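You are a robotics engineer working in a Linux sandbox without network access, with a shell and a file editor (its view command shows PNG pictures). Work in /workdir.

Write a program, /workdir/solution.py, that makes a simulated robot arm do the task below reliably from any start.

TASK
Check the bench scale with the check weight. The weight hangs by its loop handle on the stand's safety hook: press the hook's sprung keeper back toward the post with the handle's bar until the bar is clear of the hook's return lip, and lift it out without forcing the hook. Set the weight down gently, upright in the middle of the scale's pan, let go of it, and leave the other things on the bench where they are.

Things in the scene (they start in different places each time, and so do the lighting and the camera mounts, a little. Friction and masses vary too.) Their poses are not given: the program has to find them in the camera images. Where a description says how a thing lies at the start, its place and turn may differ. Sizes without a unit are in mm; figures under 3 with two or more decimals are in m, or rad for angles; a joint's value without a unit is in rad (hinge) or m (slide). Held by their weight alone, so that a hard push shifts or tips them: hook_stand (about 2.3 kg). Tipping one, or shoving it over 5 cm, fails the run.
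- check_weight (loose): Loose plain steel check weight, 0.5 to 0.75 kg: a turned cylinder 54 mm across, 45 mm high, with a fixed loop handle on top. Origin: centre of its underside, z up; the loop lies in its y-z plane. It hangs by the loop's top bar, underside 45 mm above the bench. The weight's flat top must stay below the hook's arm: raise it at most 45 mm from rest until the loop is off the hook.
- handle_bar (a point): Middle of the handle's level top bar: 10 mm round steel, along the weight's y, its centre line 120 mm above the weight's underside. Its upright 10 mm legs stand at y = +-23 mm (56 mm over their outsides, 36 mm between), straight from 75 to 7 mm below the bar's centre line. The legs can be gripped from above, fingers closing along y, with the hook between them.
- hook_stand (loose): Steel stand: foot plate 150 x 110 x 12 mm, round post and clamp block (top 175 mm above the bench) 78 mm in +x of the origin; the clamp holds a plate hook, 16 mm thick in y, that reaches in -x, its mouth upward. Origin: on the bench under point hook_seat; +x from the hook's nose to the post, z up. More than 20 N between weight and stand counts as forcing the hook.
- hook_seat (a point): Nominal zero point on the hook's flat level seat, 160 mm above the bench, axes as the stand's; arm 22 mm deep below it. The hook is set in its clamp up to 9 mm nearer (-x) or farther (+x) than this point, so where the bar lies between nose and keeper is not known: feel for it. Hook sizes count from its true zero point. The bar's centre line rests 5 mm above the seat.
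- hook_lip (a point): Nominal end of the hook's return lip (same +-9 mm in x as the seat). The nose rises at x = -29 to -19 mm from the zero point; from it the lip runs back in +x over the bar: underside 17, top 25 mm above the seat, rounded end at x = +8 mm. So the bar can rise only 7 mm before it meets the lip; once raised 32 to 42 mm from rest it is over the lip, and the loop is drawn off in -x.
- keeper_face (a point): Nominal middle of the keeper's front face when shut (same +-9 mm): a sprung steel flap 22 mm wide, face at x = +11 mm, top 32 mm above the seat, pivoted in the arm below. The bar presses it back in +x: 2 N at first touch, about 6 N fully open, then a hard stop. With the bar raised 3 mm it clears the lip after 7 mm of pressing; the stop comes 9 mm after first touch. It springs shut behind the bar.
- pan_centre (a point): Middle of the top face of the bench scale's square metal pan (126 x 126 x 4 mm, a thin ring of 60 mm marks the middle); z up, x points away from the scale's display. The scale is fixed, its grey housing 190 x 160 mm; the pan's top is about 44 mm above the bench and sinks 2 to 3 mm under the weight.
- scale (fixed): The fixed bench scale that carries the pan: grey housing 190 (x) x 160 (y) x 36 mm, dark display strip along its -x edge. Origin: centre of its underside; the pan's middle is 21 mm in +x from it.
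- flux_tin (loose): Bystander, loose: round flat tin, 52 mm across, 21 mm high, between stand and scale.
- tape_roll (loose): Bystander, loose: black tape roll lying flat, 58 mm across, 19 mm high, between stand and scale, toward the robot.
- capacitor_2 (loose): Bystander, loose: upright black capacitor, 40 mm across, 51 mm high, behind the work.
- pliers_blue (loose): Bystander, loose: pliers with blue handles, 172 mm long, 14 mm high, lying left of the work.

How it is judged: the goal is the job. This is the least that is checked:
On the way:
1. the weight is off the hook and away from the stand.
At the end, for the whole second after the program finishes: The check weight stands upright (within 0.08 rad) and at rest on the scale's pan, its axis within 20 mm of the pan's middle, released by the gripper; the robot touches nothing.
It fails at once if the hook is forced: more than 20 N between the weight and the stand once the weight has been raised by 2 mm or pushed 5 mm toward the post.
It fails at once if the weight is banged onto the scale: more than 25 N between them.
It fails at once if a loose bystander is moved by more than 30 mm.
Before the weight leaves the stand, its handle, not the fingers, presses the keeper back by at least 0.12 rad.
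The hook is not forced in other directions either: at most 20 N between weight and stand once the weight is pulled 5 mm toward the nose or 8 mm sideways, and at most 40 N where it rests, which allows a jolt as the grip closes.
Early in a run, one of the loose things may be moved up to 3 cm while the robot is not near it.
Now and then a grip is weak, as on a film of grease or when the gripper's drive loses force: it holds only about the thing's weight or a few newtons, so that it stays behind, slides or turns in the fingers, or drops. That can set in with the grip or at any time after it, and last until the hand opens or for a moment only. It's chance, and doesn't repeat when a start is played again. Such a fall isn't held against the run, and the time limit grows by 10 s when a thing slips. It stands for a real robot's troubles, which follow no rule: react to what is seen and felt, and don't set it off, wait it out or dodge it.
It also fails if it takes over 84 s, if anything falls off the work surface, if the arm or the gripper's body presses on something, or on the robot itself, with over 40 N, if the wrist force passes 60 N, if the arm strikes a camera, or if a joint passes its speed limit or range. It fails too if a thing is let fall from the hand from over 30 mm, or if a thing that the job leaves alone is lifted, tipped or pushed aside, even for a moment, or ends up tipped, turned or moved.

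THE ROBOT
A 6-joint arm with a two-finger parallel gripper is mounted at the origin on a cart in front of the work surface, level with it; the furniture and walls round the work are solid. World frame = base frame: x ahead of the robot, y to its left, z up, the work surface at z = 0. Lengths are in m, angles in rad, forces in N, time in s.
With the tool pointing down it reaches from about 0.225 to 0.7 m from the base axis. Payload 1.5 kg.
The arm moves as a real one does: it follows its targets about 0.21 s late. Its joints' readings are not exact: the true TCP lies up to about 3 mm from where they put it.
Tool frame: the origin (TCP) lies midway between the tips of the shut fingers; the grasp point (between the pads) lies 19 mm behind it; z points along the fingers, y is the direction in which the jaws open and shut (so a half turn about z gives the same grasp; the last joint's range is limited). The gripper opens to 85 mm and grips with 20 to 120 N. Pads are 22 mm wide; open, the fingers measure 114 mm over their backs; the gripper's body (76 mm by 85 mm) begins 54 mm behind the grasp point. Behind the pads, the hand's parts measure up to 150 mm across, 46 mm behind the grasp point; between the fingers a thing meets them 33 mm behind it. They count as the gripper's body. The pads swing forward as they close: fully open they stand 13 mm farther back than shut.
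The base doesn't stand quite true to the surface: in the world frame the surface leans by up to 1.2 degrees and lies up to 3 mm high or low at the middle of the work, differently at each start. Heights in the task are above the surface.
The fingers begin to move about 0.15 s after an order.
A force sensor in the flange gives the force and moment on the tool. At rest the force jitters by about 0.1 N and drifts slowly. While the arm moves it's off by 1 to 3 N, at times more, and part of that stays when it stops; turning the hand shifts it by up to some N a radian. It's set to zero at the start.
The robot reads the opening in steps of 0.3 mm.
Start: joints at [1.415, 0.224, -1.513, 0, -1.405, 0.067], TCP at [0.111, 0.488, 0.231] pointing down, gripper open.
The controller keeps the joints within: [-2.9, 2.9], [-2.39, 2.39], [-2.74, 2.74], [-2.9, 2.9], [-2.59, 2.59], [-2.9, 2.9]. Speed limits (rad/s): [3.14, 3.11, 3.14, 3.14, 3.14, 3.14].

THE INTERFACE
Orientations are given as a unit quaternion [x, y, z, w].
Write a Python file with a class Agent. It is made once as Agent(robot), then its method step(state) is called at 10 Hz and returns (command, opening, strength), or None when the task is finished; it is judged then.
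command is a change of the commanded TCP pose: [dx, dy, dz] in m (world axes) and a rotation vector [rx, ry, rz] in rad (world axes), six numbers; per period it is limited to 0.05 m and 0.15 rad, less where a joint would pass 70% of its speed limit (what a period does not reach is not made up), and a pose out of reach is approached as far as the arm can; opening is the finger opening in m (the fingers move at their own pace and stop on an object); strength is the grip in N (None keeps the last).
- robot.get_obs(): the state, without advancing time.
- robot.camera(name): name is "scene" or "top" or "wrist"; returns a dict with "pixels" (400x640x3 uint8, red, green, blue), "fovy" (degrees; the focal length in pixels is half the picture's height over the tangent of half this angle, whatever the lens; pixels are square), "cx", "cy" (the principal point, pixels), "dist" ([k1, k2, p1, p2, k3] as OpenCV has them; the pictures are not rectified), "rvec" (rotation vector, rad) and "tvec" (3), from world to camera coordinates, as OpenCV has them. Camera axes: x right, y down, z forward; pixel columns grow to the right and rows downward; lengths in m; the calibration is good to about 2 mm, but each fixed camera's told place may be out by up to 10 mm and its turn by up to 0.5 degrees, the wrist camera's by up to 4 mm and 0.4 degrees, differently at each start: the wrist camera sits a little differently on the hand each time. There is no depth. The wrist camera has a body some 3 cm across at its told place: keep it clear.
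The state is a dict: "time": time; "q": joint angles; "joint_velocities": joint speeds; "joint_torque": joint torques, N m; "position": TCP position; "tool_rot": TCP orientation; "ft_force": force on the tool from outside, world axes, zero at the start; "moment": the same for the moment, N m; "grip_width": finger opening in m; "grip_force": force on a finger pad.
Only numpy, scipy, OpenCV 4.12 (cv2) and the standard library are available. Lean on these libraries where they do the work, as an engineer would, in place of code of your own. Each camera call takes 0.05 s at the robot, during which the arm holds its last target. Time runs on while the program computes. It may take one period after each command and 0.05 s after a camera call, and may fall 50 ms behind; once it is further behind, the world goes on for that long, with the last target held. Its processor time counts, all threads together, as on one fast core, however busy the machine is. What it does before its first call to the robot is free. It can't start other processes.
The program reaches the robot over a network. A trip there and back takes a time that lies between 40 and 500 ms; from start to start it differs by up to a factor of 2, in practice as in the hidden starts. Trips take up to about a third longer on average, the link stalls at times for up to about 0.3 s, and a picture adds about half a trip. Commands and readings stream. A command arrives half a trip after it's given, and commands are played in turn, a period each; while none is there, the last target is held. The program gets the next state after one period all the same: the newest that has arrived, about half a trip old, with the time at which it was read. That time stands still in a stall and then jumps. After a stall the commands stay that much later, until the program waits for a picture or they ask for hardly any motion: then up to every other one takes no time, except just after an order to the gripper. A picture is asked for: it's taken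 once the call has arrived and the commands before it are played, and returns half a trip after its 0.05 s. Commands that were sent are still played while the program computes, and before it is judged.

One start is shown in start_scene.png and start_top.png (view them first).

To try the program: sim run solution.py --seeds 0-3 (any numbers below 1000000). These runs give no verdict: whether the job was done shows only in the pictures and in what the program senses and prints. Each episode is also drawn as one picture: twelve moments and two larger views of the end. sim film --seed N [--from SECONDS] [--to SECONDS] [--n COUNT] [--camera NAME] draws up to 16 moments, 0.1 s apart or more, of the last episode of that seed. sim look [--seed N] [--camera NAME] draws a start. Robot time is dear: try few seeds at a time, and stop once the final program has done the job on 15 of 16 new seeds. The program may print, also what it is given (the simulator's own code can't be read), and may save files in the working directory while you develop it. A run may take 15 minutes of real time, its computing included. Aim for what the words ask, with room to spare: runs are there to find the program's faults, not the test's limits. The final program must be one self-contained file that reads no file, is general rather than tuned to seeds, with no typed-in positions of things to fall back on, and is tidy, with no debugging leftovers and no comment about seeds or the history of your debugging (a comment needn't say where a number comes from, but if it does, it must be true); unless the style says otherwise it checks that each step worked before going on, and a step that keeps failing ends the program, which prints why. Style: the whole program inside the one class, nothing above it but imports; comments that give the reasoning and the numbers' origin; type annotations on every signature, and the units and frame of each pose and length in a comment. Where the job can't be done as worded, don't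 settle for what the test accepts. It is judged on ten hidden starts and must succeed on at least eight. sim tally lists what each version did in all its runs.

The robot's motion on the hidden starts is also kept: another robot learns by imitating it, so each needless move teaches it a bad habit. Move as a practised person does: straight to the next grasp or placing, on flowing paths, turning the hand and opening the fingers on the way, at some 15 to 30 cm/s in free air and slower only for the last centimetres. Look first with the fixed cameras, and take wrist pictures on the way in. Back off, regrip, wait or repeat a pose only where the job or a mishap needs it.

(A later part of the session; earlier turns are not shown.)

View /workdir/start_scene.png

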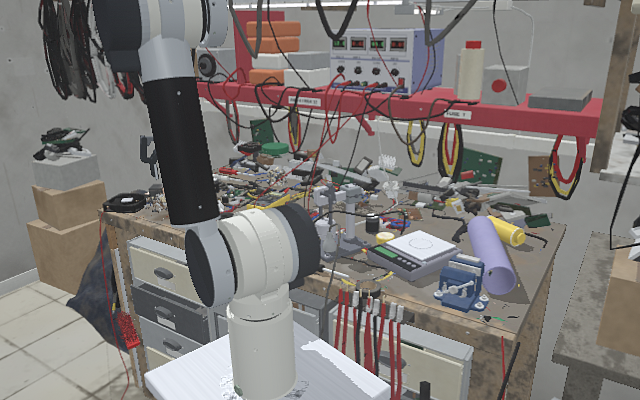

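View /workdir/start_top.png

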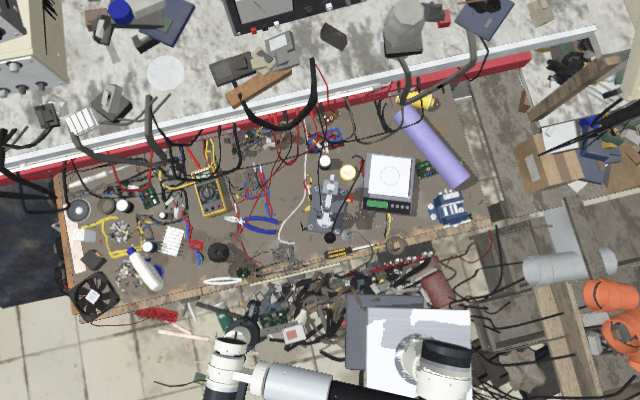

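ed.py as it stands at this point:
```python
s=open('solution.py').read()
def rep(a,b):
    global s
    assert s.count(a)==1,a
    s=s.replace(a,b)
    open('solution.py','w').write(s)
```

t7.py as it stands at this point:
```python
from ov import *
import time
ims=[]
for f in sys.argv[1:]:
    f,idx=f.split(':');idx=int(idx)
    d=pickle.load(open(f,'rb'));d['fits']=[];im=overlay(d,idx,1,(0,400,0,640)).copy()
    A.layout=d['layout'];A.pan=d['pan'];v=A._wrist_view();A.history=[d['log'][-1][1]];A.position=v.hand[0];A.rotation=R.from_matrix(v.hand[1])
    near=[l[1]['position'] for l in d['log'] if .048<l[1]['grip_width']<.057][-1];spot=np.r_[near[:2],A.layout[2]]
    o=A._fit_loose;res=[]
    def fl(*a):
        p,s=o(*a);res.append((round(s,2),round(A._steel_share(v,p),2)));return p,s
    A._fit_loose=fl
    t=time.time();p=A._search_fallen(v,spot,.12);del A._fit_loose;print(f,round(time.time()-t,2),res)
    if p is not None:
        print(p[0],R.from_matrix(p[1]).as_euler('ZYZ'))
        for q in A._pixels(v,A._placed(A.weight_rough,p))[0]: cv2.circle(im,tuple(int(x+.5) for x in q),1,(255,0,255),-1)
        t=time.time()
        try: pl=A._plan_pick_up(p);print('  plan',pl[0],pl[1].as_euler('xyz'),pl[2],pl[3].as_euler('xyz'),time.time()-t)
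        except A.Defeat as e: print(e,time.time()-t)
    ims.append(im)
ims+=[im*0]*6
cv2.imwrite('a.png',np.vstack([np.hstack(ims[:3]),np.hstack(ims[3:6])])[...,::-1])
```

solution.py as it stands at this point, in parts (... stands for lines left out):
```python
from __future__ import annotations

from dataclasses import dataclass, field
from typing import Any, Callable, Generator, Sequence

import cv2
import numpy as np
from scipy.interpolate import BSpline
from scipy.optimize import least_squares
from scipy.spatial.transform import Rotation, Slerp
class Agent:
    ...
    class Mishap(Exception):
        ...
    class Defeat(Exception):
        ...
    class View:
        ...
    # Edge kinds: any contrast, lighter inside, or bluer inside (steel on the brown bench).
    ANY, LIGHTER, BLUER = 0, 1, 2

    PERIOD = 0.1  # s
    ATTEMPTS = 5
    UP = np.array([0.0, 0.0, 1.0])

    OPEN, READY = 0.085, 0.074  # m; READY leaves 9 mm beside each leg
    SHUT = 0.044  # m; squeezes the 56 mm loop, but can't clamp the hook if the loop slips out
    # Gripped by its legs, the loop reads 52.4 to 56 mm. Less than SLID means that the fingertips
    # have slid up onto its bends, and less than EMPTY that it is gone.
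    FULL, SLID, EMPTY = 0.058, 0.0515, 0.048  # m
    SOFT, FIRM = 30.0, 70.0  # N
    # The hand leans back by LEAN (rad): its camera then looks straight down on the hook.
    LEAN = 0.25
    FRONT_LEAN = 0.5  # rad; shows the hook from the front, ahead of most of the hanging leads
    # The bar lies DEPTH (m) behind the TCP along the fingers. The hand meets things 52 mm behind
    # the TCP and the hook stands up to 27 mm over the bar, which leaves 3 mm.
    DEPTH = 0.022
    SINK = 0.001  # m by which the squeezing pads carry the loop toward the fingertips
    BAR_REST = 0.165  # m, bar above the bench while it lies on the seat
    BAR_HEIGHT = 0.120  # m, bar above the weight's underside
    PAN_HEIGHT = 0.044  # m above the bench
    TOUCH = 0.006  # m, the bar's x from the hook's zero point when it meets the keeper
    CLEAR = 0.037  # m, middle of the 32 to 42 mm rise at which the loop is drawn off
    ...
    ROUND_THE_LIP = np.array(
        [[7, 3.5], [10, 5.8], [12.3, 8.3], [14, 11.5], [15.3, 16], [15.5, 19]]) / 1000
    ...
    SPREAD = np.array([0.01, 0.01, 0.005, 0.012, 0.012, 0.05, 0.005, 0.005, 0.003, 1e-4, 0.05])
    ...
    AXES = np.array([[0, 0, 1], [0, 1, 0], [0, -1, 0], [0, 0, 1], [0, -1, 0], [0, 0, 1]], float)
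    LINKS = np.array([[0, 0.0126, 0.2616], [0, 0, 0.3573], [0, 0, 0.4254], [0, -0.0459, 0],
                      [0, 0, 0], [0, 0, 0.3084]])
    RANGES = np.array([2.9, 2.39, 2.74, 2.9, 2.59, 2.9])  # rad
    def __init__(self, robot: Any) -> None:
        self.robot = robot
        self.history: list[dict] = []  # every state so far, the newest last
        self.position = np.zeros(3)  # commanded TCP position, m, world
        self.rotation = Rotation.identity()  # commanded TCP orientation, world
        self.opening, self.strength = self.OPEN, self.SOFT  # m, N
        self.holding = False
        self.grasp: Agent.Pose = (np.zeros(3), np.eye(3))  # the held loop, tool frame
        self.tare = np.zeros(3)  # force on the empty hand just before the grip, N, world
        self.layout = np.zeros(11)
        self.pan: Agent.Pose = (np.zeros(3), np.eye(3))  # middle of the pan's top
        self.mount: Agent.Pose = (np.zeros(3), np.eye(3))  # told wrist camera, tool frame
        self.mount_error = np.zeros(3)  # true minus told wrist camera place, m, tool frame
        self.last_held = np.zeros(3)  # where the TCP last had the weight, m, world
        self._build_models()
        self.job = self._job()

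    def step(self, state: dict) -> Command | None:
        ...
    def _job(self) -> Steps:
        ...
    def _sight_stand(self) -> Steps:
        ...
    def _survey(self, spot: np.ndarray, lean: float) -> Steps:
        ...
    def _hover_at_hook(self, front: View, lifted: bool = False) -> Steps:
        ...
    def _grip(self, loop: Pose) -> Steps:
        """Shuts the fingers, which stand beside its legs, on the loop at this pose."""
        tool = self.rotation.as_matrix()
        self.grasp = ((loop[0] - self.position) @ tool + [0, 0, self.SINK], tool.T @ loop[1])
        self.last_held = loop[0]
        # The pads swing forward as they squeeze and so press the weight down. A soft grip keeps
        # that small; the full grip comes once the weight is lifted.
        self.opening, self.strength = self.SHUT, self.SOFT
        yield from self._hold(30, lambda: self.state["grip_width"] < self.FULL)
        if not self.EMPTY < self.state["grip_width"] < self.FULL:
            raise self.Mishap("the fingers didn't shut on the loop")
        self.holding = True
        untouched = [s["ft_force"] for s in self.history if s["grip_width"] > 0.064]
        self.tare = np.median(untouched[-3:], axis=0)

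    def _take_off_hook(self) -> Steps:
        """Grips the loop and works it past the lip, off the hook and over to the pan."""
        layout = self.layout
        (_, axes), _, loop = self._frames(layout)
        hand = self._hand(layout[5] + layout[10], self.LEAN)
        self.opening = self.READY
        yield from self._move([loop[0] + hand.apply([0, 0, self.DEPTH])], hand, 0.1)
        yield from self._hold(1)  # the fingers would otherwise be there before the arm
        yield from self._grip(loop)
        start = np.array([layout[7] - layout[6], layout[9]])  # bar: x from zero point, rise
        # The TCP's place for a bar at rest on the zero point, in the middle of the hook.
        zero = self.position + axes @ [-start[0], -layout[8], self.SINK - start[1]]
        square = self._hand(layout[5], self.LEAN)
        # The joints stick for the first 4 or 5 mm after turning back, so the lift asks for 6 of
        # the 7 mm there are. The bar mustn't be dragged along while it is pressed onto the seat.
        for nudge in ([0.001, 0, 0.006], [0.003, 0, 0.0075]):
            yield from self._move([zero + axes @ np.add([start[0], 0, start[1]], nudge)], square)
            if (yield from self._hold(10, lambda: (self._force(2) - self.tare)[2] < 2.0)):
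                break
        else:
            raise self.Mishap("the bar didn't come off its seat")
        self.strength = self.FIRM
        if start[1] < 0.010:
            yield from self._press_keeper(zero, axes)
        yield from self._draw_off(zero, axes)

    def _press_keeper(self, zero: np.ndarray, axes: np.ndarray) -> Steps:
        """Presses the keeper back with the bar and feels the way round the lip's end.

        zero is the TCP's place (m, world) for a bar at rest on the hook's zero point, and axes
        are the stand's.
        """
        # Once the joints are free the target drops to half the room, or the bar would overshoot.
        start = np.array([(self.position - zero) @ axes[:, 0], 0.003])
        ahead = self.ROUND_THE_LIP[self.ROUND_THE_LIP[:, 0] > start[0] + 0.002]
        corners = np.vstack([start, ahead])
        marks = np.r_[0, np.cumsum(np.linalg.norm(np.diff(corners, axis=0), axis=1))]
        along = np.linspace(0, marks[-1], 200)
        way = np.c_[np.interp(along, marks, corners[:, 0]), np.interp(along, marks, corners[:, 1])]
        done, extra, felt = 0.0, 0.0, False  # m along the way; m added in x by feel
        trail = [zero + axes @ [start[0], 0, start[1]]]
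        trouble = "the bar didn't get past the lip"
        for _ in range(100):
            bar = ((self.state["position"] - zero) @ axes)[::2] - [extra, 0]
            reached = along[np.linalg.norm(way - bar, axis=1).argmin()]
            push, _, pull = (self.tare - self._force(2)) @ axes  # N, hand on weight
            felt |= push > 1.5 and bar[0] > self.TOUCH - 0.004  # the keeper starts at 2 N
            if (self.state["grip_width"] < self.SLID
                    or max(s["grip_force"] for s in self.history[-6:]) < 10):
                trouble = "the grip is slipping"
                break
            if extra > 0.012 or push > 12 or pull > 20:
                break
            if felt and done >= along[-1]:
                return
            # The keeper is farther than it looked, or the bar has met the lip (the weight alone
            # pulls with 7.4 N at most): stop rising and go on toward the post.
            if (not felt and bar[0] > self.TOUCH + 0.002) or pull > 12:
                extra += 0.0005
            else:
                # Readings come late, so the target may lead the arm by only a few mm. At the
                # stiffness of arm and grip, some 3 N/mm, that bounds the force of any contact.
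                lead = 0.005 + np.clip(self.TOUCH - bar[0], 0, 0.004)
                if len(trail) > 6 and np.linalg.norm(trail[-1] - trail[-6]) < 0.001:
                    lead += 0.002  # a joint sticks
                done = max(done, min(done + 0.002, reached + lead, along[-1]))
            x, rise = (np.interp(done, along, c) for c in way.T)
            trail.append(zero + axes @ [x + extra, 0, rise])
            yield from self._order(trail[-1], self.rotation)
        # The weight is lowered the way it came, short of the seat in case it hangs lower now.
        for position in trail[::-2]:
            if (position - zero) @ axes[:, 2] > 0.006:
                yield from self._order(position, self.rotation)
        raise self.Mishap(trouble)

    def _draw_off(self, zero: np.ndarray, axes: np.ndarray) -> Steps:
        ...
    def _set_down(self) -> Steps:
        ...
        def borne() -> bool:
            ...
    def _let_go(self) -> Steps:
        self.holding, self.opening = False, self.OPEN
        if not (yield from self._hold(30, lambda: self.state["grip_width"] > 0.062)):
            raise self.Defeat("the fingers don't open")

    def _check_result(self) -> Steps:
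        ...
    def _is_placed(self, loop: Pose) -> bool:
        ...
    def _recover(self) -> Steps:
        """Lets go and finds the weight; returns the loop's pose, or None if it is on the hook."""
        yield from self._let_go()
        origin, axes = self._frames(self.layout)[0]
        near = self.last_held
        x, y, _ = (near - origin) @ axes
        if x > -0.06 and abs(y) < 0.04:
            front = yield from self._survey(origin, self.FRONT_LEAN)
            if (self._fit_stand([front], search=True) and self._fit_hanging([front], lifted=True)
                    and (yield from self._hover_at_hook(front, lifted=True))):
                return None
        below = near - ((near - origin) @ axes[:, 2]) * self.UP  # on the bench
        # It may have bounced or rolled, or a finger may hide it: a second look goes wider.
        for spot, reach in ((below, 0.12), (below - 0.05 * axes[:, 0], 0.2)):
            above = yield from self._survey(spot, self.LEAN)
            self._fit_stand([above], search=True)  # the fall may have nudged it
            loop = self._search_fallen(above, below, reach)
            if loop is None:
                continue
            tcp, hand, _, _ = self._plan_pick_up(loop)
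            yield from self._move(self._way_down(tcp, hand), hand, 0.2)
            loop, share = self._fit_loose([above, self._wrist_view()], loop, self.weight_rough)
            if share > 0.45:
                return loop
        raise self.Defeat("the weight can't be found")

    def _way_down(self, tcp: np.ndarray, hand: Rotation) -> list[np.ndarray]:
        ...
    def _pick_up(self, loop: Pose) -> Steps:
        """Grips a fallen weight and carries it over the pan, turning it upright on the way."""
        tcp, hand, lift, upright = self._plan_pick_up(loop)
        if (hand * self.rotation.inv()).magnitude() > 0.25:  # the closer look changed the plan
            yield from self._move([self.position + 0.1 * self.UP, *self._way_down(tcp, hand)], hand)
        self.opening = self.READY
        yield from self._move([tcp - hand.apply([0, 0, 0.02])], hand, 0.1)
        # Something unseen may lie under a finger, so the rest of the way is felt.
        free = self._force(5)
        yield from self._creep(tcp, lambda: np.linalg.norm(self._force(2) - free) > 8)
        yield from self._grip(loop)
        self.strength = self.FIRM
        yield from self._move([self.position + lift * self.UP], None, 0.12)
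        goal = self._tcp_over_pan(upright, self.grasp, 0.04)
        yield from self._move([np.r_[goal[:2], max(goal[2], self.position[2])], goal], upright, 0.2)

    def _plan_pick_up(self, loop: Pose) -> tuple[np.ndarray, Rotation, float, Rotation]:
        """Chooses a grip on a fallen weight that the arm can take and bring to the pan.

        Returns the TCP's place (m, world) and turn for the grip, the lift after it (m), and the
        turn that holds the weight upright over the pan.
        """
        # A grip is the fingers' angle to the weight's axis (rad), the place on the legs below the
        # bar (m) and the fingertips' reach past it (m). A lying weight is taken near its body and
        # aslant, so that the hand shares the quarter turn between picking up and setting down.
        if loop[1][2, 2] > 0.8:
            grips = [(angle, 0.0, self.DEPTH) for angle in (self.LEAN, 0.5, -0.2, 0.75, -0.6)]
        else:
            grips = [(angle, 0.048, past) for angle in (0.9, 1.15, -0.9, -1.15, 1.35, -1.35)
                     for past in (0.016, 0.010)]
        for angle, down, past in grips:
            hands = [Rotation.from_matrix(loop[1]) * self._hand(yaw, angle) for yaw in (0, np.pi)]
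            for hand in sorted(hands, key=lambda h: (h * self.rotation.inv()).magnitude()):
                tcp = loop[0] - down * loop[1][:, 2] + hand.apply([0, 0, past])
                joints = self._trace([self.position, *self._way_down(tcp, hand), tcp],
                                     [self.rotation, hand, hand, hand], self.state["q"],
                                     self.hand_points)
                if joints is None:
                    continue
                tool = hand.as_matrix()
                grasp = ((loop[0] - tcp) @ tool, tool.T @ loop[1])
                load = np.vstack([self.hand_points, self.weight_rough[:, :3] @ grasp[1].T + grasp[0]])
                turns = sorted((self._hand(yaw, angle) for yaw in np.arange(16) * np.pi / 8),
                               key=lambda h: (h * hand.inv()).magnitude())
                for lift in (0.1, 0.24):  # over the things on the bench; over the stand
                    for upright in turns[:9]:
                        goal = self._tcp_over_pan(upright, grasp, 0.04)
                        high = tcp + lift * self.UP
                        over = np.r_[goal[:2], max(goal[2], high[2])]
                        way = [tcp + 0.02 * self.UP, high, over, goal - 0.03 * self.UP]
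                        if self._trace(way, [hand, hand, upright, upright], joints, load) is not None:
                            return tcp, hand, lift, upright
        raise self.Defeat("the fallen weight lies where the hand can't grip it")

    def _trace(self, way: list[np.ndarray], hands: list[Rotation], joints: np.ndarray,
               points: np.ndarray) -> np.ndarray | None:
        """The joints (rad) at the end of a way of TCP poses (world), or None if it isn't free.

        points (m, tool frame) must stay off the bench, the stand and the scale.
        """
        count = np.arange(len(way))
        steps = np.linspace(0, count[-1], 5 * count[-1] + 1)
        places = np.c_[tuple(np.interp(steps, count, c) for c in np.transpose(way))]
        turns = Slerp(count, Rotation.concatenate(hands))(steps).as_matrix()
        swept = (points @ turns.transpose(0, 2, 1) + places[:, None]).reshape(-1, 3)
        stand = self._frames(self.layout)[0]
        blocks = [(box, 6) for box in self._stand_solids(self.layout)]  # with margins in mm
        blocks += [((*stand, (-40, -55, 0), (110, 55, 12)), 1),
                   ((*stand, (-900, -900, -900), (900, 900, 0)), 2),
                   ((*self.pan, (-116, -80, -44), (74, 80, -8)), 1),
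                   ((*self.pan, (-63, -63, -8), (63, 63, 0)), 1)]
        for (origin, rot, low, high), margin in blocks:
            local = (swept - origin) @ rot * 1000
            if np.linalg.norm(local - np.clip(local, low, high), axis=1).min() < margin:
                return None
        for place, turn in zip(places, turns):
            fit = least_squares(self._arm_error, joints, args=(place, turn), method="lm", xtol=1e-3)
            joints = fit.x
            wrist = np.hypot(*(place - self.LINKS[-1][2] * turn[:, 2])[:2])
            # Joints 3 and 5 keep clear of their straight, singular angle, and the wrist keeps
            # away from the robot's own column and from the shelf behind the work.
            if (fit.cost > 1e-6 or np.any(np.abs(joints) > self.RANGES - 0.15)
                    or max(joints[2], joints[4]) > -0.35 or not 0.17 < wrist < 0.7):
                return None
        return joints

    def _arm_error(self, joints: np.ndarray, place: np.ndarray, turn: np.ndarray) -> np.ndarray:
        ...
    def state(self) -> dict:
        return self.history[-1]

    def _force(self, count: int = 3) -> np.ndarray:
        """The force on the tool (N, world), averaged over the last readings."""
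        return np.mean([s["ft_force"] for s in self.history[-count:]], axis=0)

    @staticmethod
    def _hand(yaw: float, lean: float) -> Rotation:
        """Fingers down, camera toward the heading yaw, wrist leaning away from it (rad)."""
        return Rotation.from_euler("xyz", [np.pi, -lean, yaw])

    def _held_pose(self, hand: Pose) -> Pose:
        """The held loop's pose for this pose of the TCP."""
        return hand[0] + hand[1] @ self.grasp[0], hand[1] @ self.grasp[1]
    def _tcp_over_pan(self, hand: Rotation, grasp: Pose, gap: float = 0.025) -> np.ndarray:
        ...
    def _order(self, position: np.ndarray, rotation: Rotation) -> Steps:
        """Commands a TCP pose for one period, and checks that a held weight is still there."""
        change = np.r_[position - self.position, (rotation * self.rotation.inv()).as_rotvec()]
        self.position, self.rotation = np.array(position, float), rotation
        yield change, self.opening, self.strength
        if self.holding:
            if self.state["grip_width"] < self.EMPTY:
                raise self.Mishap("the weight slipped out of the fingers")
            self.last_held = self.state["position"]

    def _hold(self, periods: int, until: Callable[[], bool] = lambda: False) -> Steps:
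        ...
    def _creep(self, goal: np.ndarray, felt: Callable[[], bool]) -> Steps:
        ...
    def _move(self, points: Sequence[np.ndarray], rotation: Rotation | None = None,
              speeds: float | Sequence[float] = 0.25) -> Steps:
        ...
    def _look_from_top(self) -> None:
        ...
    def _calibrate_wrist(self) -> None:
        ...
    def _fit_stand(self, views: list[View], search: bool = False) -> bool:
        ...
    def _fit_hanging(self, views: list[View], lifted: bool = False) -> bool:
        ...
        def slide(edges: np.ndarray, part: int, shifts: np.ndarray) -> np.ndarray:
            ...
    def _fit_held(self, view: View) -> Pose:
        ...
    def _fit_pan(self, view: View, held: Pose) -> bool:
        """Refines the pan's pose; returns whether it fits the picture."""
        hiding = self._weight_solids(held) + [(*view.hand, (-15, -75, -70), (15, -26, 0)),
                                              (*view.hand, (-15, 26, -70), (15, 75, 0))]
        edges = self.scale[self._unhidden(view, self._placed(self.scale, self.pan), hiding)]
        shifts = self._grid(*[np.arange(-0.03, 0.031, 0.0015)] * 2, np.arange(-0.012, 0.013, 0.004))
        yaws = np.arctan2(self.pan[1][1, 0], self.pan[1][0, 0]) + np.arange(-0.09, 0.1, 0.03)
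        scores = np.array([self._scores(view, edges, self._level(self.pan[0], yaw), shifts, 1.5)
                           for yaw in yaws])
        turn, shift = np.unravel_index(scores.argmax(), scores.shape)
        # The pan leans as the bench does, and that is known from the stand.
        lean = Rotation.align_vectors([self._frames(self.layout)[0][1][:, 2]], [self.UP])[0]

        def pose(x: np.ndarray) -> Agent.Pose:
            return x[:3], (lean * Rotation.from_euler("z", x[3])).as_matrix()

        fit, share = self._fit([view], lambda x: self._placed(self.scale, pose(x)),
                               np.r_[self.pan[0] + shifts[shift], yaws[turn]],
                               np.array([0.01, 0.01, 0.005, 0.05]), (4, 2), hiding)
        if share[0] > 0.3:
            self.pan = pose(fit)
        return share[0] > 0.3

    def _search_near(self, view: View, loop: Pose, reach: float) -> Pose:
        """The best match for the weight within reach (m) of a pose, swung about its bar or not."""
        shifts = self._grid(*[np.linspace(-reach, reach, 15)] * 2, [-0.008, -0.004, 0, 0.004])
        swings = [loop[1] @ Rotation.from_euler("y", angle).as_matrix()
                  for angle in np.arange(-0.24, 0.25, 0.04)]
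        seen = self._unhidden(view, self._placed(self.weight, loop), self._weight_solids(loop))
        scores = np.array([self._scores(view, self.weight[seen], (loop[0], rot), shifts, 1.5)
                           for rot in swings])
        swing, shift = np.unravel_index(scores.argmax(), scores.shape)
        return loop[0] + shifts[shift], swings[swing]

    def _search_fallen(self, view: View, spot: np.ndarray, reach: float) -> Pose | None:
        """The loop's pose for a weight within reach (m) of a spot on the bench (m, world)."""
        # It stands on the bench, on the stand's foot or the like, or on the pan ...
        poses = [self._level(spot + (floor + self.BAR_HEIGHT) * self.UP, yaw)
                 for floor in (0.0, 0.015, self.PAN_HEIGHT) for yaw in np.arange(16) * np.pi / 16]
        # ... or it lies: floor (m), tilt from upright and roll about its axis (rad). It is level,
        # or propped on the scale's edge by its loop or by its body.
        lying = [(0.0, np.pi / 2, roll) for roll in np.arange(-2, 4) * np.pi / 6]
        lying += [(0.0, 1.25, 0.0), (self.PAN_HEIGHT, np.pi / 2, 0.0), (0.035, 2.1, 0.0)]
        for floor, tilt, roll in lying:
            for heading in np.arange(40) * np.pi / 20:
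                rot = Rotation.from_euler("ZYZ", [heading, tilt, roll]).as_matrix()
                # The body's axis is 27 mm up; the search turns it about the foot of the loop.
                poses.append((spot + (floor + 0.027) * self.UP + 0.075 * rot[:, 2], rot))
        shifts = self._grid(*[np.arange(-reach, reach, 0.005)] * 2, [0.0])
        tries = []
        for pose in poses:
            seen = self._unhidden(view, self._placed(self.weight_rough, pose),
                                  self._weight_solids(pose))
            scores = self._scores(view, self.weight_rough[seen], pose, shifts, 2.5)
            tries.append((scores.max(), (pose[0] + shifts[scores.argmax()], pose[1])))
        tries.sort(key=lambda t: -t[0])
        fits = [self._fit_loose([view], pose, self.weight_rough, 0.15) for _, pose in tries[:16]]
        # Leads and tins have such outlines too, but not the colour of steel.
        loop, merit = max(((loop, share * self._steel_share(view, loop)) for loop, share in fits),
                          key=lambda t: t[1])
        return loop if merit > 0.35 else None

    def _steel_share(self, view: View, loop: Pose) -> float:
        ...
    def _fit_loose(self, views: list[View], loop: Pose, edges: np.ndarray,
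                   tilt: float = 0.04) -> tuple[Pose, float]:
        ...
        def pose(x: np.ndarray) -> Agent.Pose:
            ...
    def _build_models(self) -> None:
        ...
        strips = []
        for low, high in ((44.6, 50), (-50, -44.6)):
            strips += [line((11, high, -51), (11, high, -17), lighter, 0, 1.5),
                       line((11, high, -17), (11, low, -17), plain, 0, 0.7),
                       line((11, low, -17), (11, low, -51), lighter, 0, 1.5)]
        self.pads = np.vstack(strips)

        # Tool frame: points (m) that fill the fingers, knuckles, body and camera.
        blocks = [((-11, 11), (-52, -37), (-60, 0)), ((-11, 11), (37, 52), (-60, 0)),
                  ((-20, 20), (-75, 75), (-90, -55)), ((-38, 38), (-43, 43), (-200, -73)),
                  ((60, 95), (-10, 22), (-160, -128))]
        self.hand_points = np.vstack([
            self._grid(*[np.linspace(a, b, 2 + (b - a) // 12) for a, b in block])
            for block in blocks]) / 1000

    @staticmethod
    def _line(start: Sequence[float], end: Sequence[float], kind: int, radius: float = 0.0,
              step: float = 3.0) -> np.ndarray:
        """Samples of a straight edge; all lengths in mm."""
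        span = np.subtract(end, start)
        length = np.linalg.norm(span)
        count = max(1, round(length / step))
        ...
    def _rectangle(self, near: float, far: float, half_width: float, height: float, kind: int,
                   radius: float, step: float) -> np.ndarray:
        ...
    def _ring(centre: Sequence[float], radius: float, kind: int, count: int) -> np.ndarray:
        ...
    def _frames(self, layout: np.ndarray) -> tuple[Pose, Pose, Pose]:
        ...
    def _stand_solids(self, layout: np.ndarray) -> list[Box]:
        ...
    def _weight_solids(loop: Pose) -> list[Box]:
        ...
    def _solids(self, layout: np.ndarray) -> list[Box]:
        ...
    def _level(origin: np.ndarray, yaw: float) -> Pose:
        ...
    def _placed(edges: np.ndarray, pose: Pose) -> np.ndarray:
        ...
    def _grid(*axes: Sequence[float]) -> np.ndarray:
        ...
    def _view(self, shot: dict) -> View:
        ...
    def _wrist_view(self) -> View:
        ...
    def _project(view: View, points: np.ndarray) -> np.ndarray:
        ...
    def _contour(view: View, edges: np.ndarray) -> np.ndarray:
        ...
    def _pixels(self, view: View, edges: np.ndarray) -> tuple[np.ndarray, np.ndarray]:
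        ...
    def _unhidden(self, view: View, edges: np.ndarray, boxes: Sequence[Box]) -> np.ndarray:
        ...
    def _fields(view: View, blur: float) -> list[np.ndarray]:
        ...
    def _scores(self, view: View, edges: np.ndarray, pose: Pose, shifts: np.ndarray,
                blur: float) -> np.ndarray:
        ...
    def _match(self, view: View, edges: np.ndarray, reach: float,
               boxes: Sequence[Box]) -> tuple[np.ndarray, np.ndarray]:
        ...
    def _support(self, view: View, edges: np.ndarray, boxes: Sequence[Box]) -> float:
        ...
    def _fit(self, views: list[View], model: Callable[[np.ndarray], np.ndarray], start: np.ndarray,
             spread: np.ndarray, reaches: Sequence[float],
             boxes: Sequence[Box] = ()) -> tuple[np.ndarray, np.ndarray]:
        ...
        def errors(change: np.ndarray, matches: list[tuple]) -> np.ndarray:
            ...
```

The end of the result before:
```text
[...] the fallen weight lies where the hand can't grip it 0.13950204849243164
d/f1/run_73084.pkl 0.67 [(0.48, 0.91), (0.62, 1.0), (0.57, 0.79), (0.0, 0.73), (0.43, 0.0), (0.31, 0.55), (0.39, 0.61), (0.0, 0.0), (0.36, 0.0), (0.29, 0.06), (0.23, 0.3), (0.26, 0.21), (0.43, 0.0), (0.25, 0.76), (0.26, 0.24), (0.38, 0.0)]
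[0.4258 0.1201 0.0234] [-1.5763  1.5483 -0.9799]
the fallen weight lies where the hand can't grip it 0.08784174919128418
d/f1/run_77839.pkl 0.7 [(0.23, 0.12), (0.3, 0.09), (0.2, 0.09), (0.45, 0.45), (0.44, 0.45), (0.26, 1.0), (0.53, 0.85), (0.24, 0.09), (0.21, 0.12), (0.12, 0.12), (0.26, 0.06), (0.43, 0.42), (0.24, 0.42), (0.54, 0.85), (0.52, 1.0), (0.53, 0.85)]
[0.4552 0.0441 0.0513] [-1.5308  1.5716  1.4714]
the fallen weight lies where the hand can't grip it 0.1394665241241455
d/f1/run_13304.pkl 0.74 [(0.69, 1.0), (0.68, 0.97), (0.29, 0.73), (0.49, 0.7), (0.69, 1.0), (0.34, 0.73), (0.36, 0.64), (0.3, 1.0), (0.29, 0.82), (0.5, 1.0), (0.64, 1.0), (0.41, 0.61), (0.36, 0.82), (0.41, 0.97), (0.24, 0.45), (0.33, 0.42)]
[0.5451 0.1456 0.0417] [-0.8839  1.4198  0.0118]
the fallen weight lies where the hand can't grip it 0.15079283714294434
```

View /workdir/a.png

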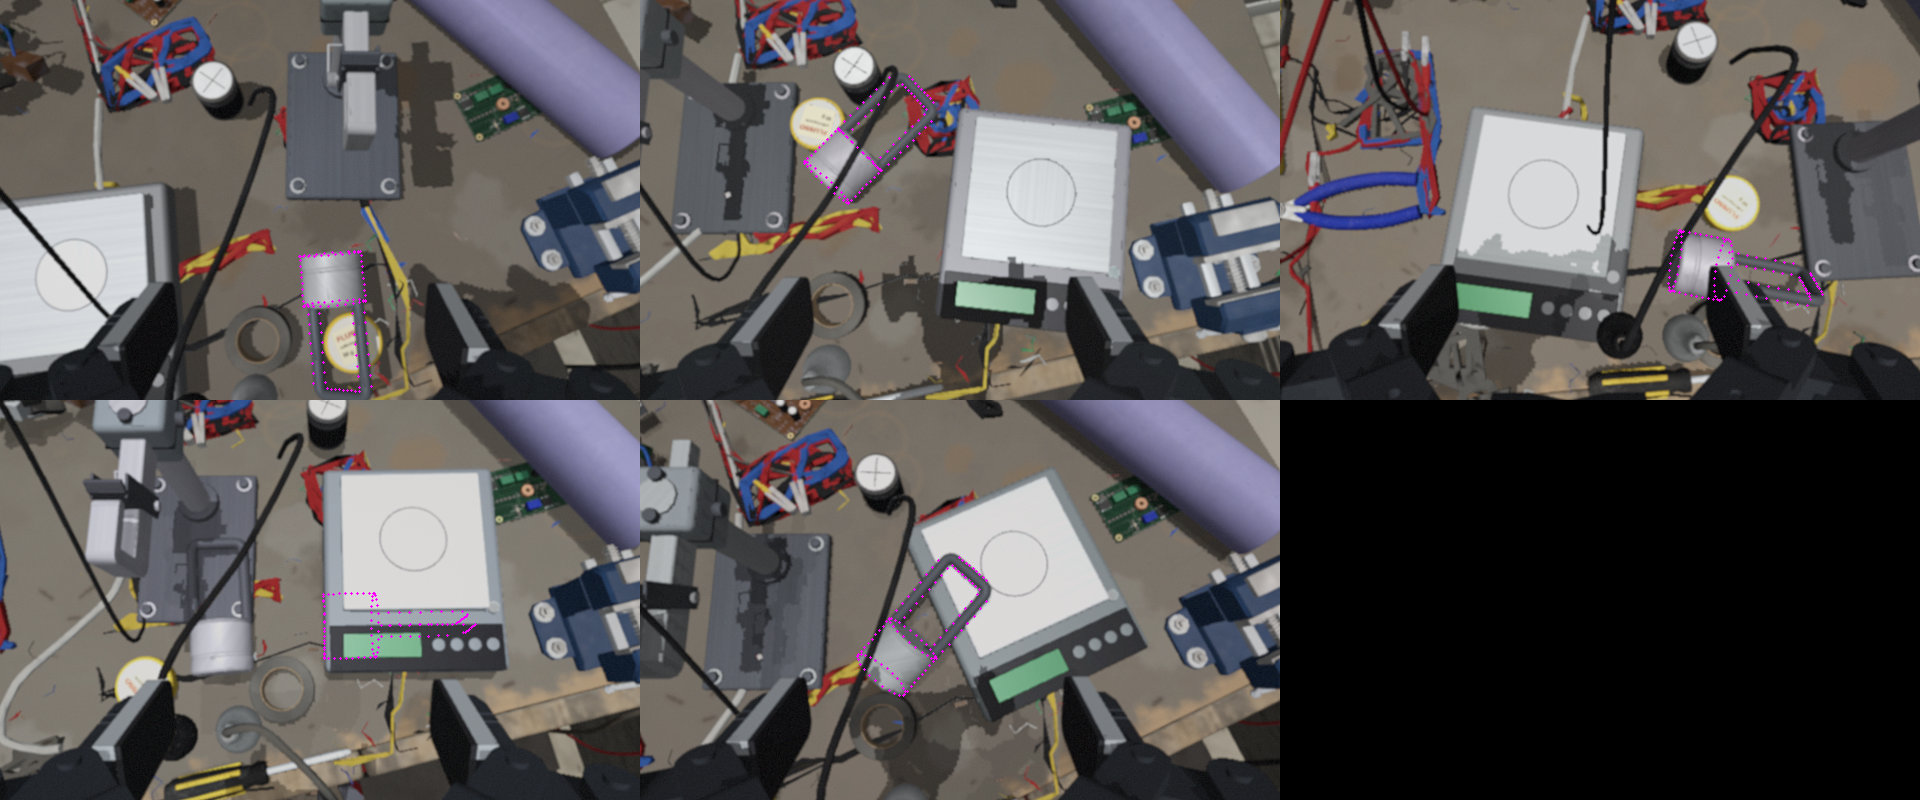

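```bash
cd /workdir; cat >> ed.py <<'E'
def between(a,b,new):
    i=s.index(a);j=s.index(b,i);rep(s[i:j],new)
E
python3 - <<'E'
from ed import rep,between
between("    OPEN, READY = 0.085","    SOFT, FIRM",'''    # The fingers span the whole loop, or a single leg of a toppled weight (m).
    LOOP, LEG = 0.056, 0.010
    # Openings beyond that span (m): after letting go, on the way in, and as the grip's target.
    # The last squeezes the loop, but can't clamp the hook should the loop slip out.
    OPEN, READY, SHUT = 0.029, 0.018, -0.012
    # A good grip reads up to 3.6 mm under the span, as the pads give. Below SLID the fingertips
    # have slid up onto the loop's bends, and below EMPTY the weight is gone (m).
    TOUCHING, SLID, EMPTY = 0.002, -0.0045, -0.008
''')
rep("self.opening, self.strength = self.OPEN, self.SOFT  # m, N","self.span = self.LOOP  # m across what the fingers take\n        self.opening, self.strength = self.OPEN, self.SOFT  # m beyond the span; N")
rep("yield change, self.opening, self.strength","yield change, max(self.span + self.opening, 0.0), self.strength")
rep('''if self.state["grip_width"] < self.EMPTY:''','''if self._slack() < self.EMPTY:''')
rep('''lambda: self.state["grip_width"] < self.FULL)''','''lambda: self._slack() < self.TOUCHING)''')
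rep('''self.EMPTY < self.state["grip_width"] < self.FULL:''','''self.EMPTY < self._slack() < self.TOUCHING:''')
rep('''s["grip_width"] > 0.064]''','''s["grip_width"] > self.span + 0.008]''')
rep('''            if (self.state["grip_width"] < self.SLID
                    or max(s["grip_force"] for s in self.history[-6:]) < 10):''','''            if self._slack() < self.SLID or max(s["grip_force"] for s in self.history[-6:]) < 10:''')
rep('''lambda: self.state["grip_width"] > 0.062''','''lambda: self._slack() > 0.006''')
rep('''    @staticmethod
    def _hand(''','''    def _slack(self) -> float:
        """By how much (m) the fingers stand wider than what they are to hold."""
        return self.state["grip_width"] - self.span

    @staticmethod
    def _hand(''')
rep('''        self.opening = self.READY
        yield from self._move([loop[0] + hand''','''        self.span, self.opening = self.LOOP, self.READY
        yield from self._move([loop[0] + hand''')
rep("Shuts the fingers, which stand beside its legs, on the loop at this pose.","Shuts the fingers, which are already in place, on the loop at this pose.")
between("            loop, share = self._fit_loose([above, self._wrist_view()]","        raise self.Defeat(\"the weight can't be found",'''            views = [above, self._wrist_view()]
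            # One picture leaves open which way the loop is rolled; two settle it.
            rolls = Rotation.from_euler("z", np.arange(-3, 5)[:, None] * np.pi / 8).as_matrix()
            loop, share = max((self._fit_loose(views, (loop[0], loop[1] @ roll), self.weight_rough,
                                               0.15) for roll in rolls), key=lambda t: t[1])
            if share > 0.45:
                return loop
''')
rep('''        self.opening = self.READY
        yield from self._move([tcp - hand''','''        self.span, self.opening = self.LOOP if self._stands(loop) else self.LEG, self.READY
        yield from self._move([tcp - hand''')
between("        # A grip is the fingers' angle","    def _trace",'''        body = self._hand_points(self.LOOP if self._stands(loop) else self.LEG)
        for tcp, hand, angle in self._grips(loop):
            joints = self._trace([self.position, *self._way_down(tcp, hand), tcp],
                                 [self.rotation, hand, hand, hand], self.state["q"], body)
            if joints is None:
                continue
            tool = hand.as_matrix()
            grasp = ((loop[0] - tcp) @ tool, tool.T @ loop[1])
            load = np.vstack([body, self._placed(self.weight_rough, grasp)[:, :3]])
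            turns = sorted((self._hand(yaw, angle) for yaw in np.arange(16) * np.pi / 8),
                           key=lambda h: (h * hand.inv()).magnitude())
            for lift in (0.1, 0.24):  # over the things on the bench; over the stand
                for upright in turns[:11]:
                    goal = self._tcp_over_pan(upright, grasp, 0.04)
                    high = tcp + lift * self.UP
                    over = np.r_[goal[:2], max(goal[2], high[2])]
                    way = [tcp + 0.02 * self.UP, high, over, goal - 0.03 * self.UP]
                    if self._trace(way, [hand, hand, upright, upright], joints, load) is not None:
                        return tcp, hand, lift, upright
        raise self.Defeat("the fallen weight lies where the hand can't grip it")

    @staticmethod
    def _stands(loop: Pose) -> bool:
        return bool(loop[1][2, 2] > 0.8)

    def _grips(self, loop: Pose) -> Iterator[tuple[np.ndarray, Rotation, float]]:
        """Possible grips, the best first.

        Each is the TCP's place (m, world), its turn, and its angle to the weight's axis (rad).
        """
        bar, rot = loop
        if self._stands(loop):
            spots, past, frame = [bar], self.DEPTH, rot
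            slants = [(angle, 0.0) for angle in (self.LEAN, 0.5, -0.2, 0.75, -0.6)]
        else:
            # The upper leg can be pinched however the weight has rolled, best near the body. The
            # fingers come aslant, so that picking up and setting down share the quarter turn.
            legs = sorted((bar + y * rot[:, 1] for y in (-0.023, 0.023)), key=lambda p: -p[2])
            legs = [leg for leg in legs if leg[2] > legs[0][2] - 0.015]
            spots = [leg - down * rot[:, 2] for down in (0.048, 0.028) for leg in legs]
            across = np.cross(self.UP, rot[:, 2]) / np.hypot(*rot[:2, 2])
            past, frame = 0.011, np.c_[np.cross(across, rot[:, 2]), across, rot[:, 2]]
            slants = [(angle, aside) for aside in (0.0, 0.4, -0.4)
                      for angle in (0.9, 1.15, -0.9, -1.15, 1.35, -1.35)]
        for angle, aside in slants:
            hands = [Rotation.from_matrix(frame) * self._hand(yaw + aside, angle)
                     for yaw in (0, np.pi)]
            for hand in sorted(hands, key=lambda h: (h * self.rotation.inv()).magnitude()):
                for spot in spots:
                    yield spot + hand.apply([0, 0, past]), hand, angle

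''')
rep("Generator, Sequence","Generator, Iterator, Sequence")
between("\n        # Tool frame: points (m) that fill","    @staticmethod\n    def _line",'''
    def _hand_points(self, span: float) -> np.ndarray:
        """Points (m, tool frame) that fill the fingers, knuckles, body and camera.

        span (m) is the width of what the fingers are about to take.
        """
        inner = (span + self.READY) * 500  # mm
        blocks = [((-11, 11), (side * inner, side * (inner + 10)), (-55, 0)) for side in (-1, 1)]
        blocks += [((-20, 20), (-inner - 38, inner + 38), (-90, -55)),
                   ((-38, 38), (-43, 43), (-200, -73)), ((60, 95), (-10, 22), (-160, -128))]
        return np.vstack([self._grid(*[np.linspace(a, b, 2 + int(abs(b - a) / 12)) for a, b in block])
                          for block in blocks]) / 1000

''')
between("        # It stands on the bench, on the stand's foot","        tries.sort(",'''        # It stands on the bench, on the stand's foot or the like, or on the pan ...
        rests = [(floor, 0.0, 0.0) for floor in (0.0, 0.015, self.PAN_HEIGHT)]
        # ... or it lies, level or propped on the scale's edge by its loop or by its body. The
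        # numbers are the floor's height (m), the tilt from upright and the roll (rad).
        rests += [(0.0, np.pi / 2, roll) for roll in np.arange(-2, 4) * np.pi / 6]
        rests += [(0.0, 1.25, 0.0), (self.PAN_HEIGHT, np.pi / 2, 0.0), (0.035, 2.1, 0.0)]
        shifts = self._grid(*[np.arange(-reach, reach, 0.005)] * 2, [0.0])  # of the body's middle
        x, y, _ = ((spot + shifts - self.pan[0]) @ self.pan[1]).T
        outside = np.maximum(np.abs(x + 0.021) - 0.095, np.abs(y) - 0.08)  # m from the housing
        tries = []
        for floor, tilt, roll in rests:
            places = shifts[outside < 0.01 if floor > 0.03 else outside > 0.01]
            for heading in np.arange(40 if tilt else 20) * np.pi / 20 if len(places) else ():
                rot = Rotation.from_euler("z", heading) * Rotation.from_euler("zy", [roll, tilt])
                # The body's middle is 97 mm from the bar and about 25 mm above the floor.
                pose = (spot + (floor + 0.025) * self.UP + rot.apply([0, 0, 0.097]), rot.as_matrix())
                seen = self._unhidden(view, self._placed(self.weight_rough, pose),
                                      self._weight_solids(pose))
                scores = self._scores(view, self.weight_rough[seen], pose, places, 2.0)
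                tries.append((scores.max(), (pose[0] + places[scores.argmax()], pose[1])))
''')
rep("tries[:16]","tries[:20]")
between("        swings = [loop[1] @ Rotation","    def _search_fallen",'''        # It can swing between the pads and, held by one leg, also twist about that leg.
        twists = [0.0] if self.span == self.LOOP else np.arange(-0.45, 0.46, 0.15)
        pivot = loop[0] + loop[1] @ (-self.grasp[0] @ self.grasp[1])  # the TCP of the grip
        turns = [Rotation.from_rotvec(swing * view.hand[1][:, 1] + twist * loop[1][:, 2])
                 for swing, twist in self._grid(np.arange(-0.24, 0.25, 0.04), twists)]
        poses = [(pivot + turn.apply(loop[0] - pivot), turn.as_matrix() @ loop[1]) for turn in turns]
        seen = self._unhidden(view, self._placed(self.weight, loop), self._weight_solids(loop))
        scores = np.array([self._scores(view, self.weight[seen], pose, shifts, 1.5) for pose in poses])
        best, shift = np.unravel_index(scores.argmax(), scores.shape)
        return poses[best][0] + shifts[shift], poses[best][1]

''')
rep("The best match for the weight within reach (m) of a pose, swung about its bar or not.","The best match for the weight within reach (m) of the pose that the grip gave it.")
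rep('''        hiding = self._weight_solids(held) + [(*view.hand, (-15, -75, -70), (15, -26, 0)),
                                              (*view.hand, (-15, 26, -70), (15, 75, 0))]''','''        inner = self.span * 500  # mm from the hand's middle to each finger
        hiding = self._weight_solids(held) + [(*view.hand, (-15, -75, -70), (15, -inner, 0)),
                                              (*view.hand, (-15, inner, -70), (15, 75, 0))]''')
E
OMP_NUM_THREADS=1 python3 t7.py $(for a in 66172 32618 73084 77839 13304; do echo d/f1/run_$a.pkl:4; done)
```

View /workdir/a.png

```text
d/f1/run_66172.pkl 0.68 [(0.69, 0.7), (0.64, 0.73), (0.45, 0.67), (0.4, 0.45), (0.52, 0.7), (0.49, 0.48), (0.45, 0.52), (0.32, 0.58), (0.34, 0.12), (0.55, 0.73), (0.36, 0.39), (0.4, 0.3), (0.42, 0.67), (0.49, 0.52), (0.45, 0.73), (0.28, 0.27), (0.45, 0.64), (0.52, 0.64), (0.52, 0.52), (0.34, 0.21)]
[0.3523 0.1582 0.0298] [3.0992 1.6212 0.6267]
  plan [0.4038 0.1373 0.0359] [ 3.1416 -0.4712 -0.0424] 0.1 [-3.1416  1.15   -0.7854] 0.30908632278442383
d/f1/run_32618.pkl 0.67 [(0.62, 1.0), (0.59, 0.94), (0.44, 0.82), (0.74, 1.0), (0.51, 0.85), (0.58, 1.0), (0.38, 0.76), (0.58, 1.0), (0.46, 0.67), (0.32, 0.58), (0.31, 0.7), (0.4, 0.42), (0.21, 0.64), (0.18, 0.12), (0.55, 1.0), (0.38, 0.03), (0.47, 0.55), (0.0, 0.88), (0.43, 0.58), (0.59, 0.55)]
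[0.6087 0.1748 0.0257] [-0.7214  1.5287  0.3903]
  plan [0.585  0.224  0.0216] [ 3.1416  0.1787 -0.7214] 0.1 [-3.1416 -1.35   -0.7854] 0.2800428867340088
d/f1/run_73084.pkl 0.65 [(0.53, 0.79), (0.6, 1.0), (0.47, 0.91), (0.38, 0.7), (0.39, 0.0), (0.4, 0.0), (0.27, 0.09), (0.4, 0.0), (0.41, 0.55), (0.26, 0.09), (0.29, 0.64), (0.27, 0.0), (0.43, 0.58), (0.42, 0.0), (0.27, 0.21), (0.23, 0.24), (0.26, 0.76), (0.22, 0.42), (0.22, 0.42), (0.34, 0.64)]
[0.4259 0.1189 0.0213] [-1.5773  1.5266 -0.9742]
  plan [0.4133 0.1697 0.0274] [-3.1416  0.1766 -1.5773] 0.1 [-3.1416 -1.35   -0.7854] 0.21793389320373535
d/f1/run_77839.pkl 0.6 [(0.24, 0.12), (0.16, 0.15), (0.49, 0.48), (0.45, 0.48), (0.26, 0.12), (0.46, 0.45), (0.22, 0.09), (0.54, 0.52), (0.18, 0.33), (0.27, 0.12), (0.2, 0.09), (0.4, 0.61), (0.48, 0.45), (0.31, 0.06), (0.27, 0.12), (0.34, 0.09), (0.42, 0.36), (0.26, 0.45), (0.15, 0.18), (0.52, 0.36)]
d/f1/run_13304.pkl 0.63 [(0.71, 1.0), (0.37, 0.64), (0.38, 0.64), (0.62, 1.0), (0.57, 1.0), (0.43, 0.7), (0.23, 0.91), (0.57, 1.0), (0.24, 0.67), (0.67, 1.0), (0.31, 0.42), (0.28, 0.55), (0.29, 0.55), (0.34, 0.58), (0.4, 0.91), (0.35, 0.79), (0.32, 0.67), (0.25, 0.45), (0.3, 0.88), (0.57, 1.0)]
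[0.5447 0.1452 0.0418] [-0.8892  1.4115  0.2981]
the fallen weight lies where the hand can't grip it 0.7984194755554199
```

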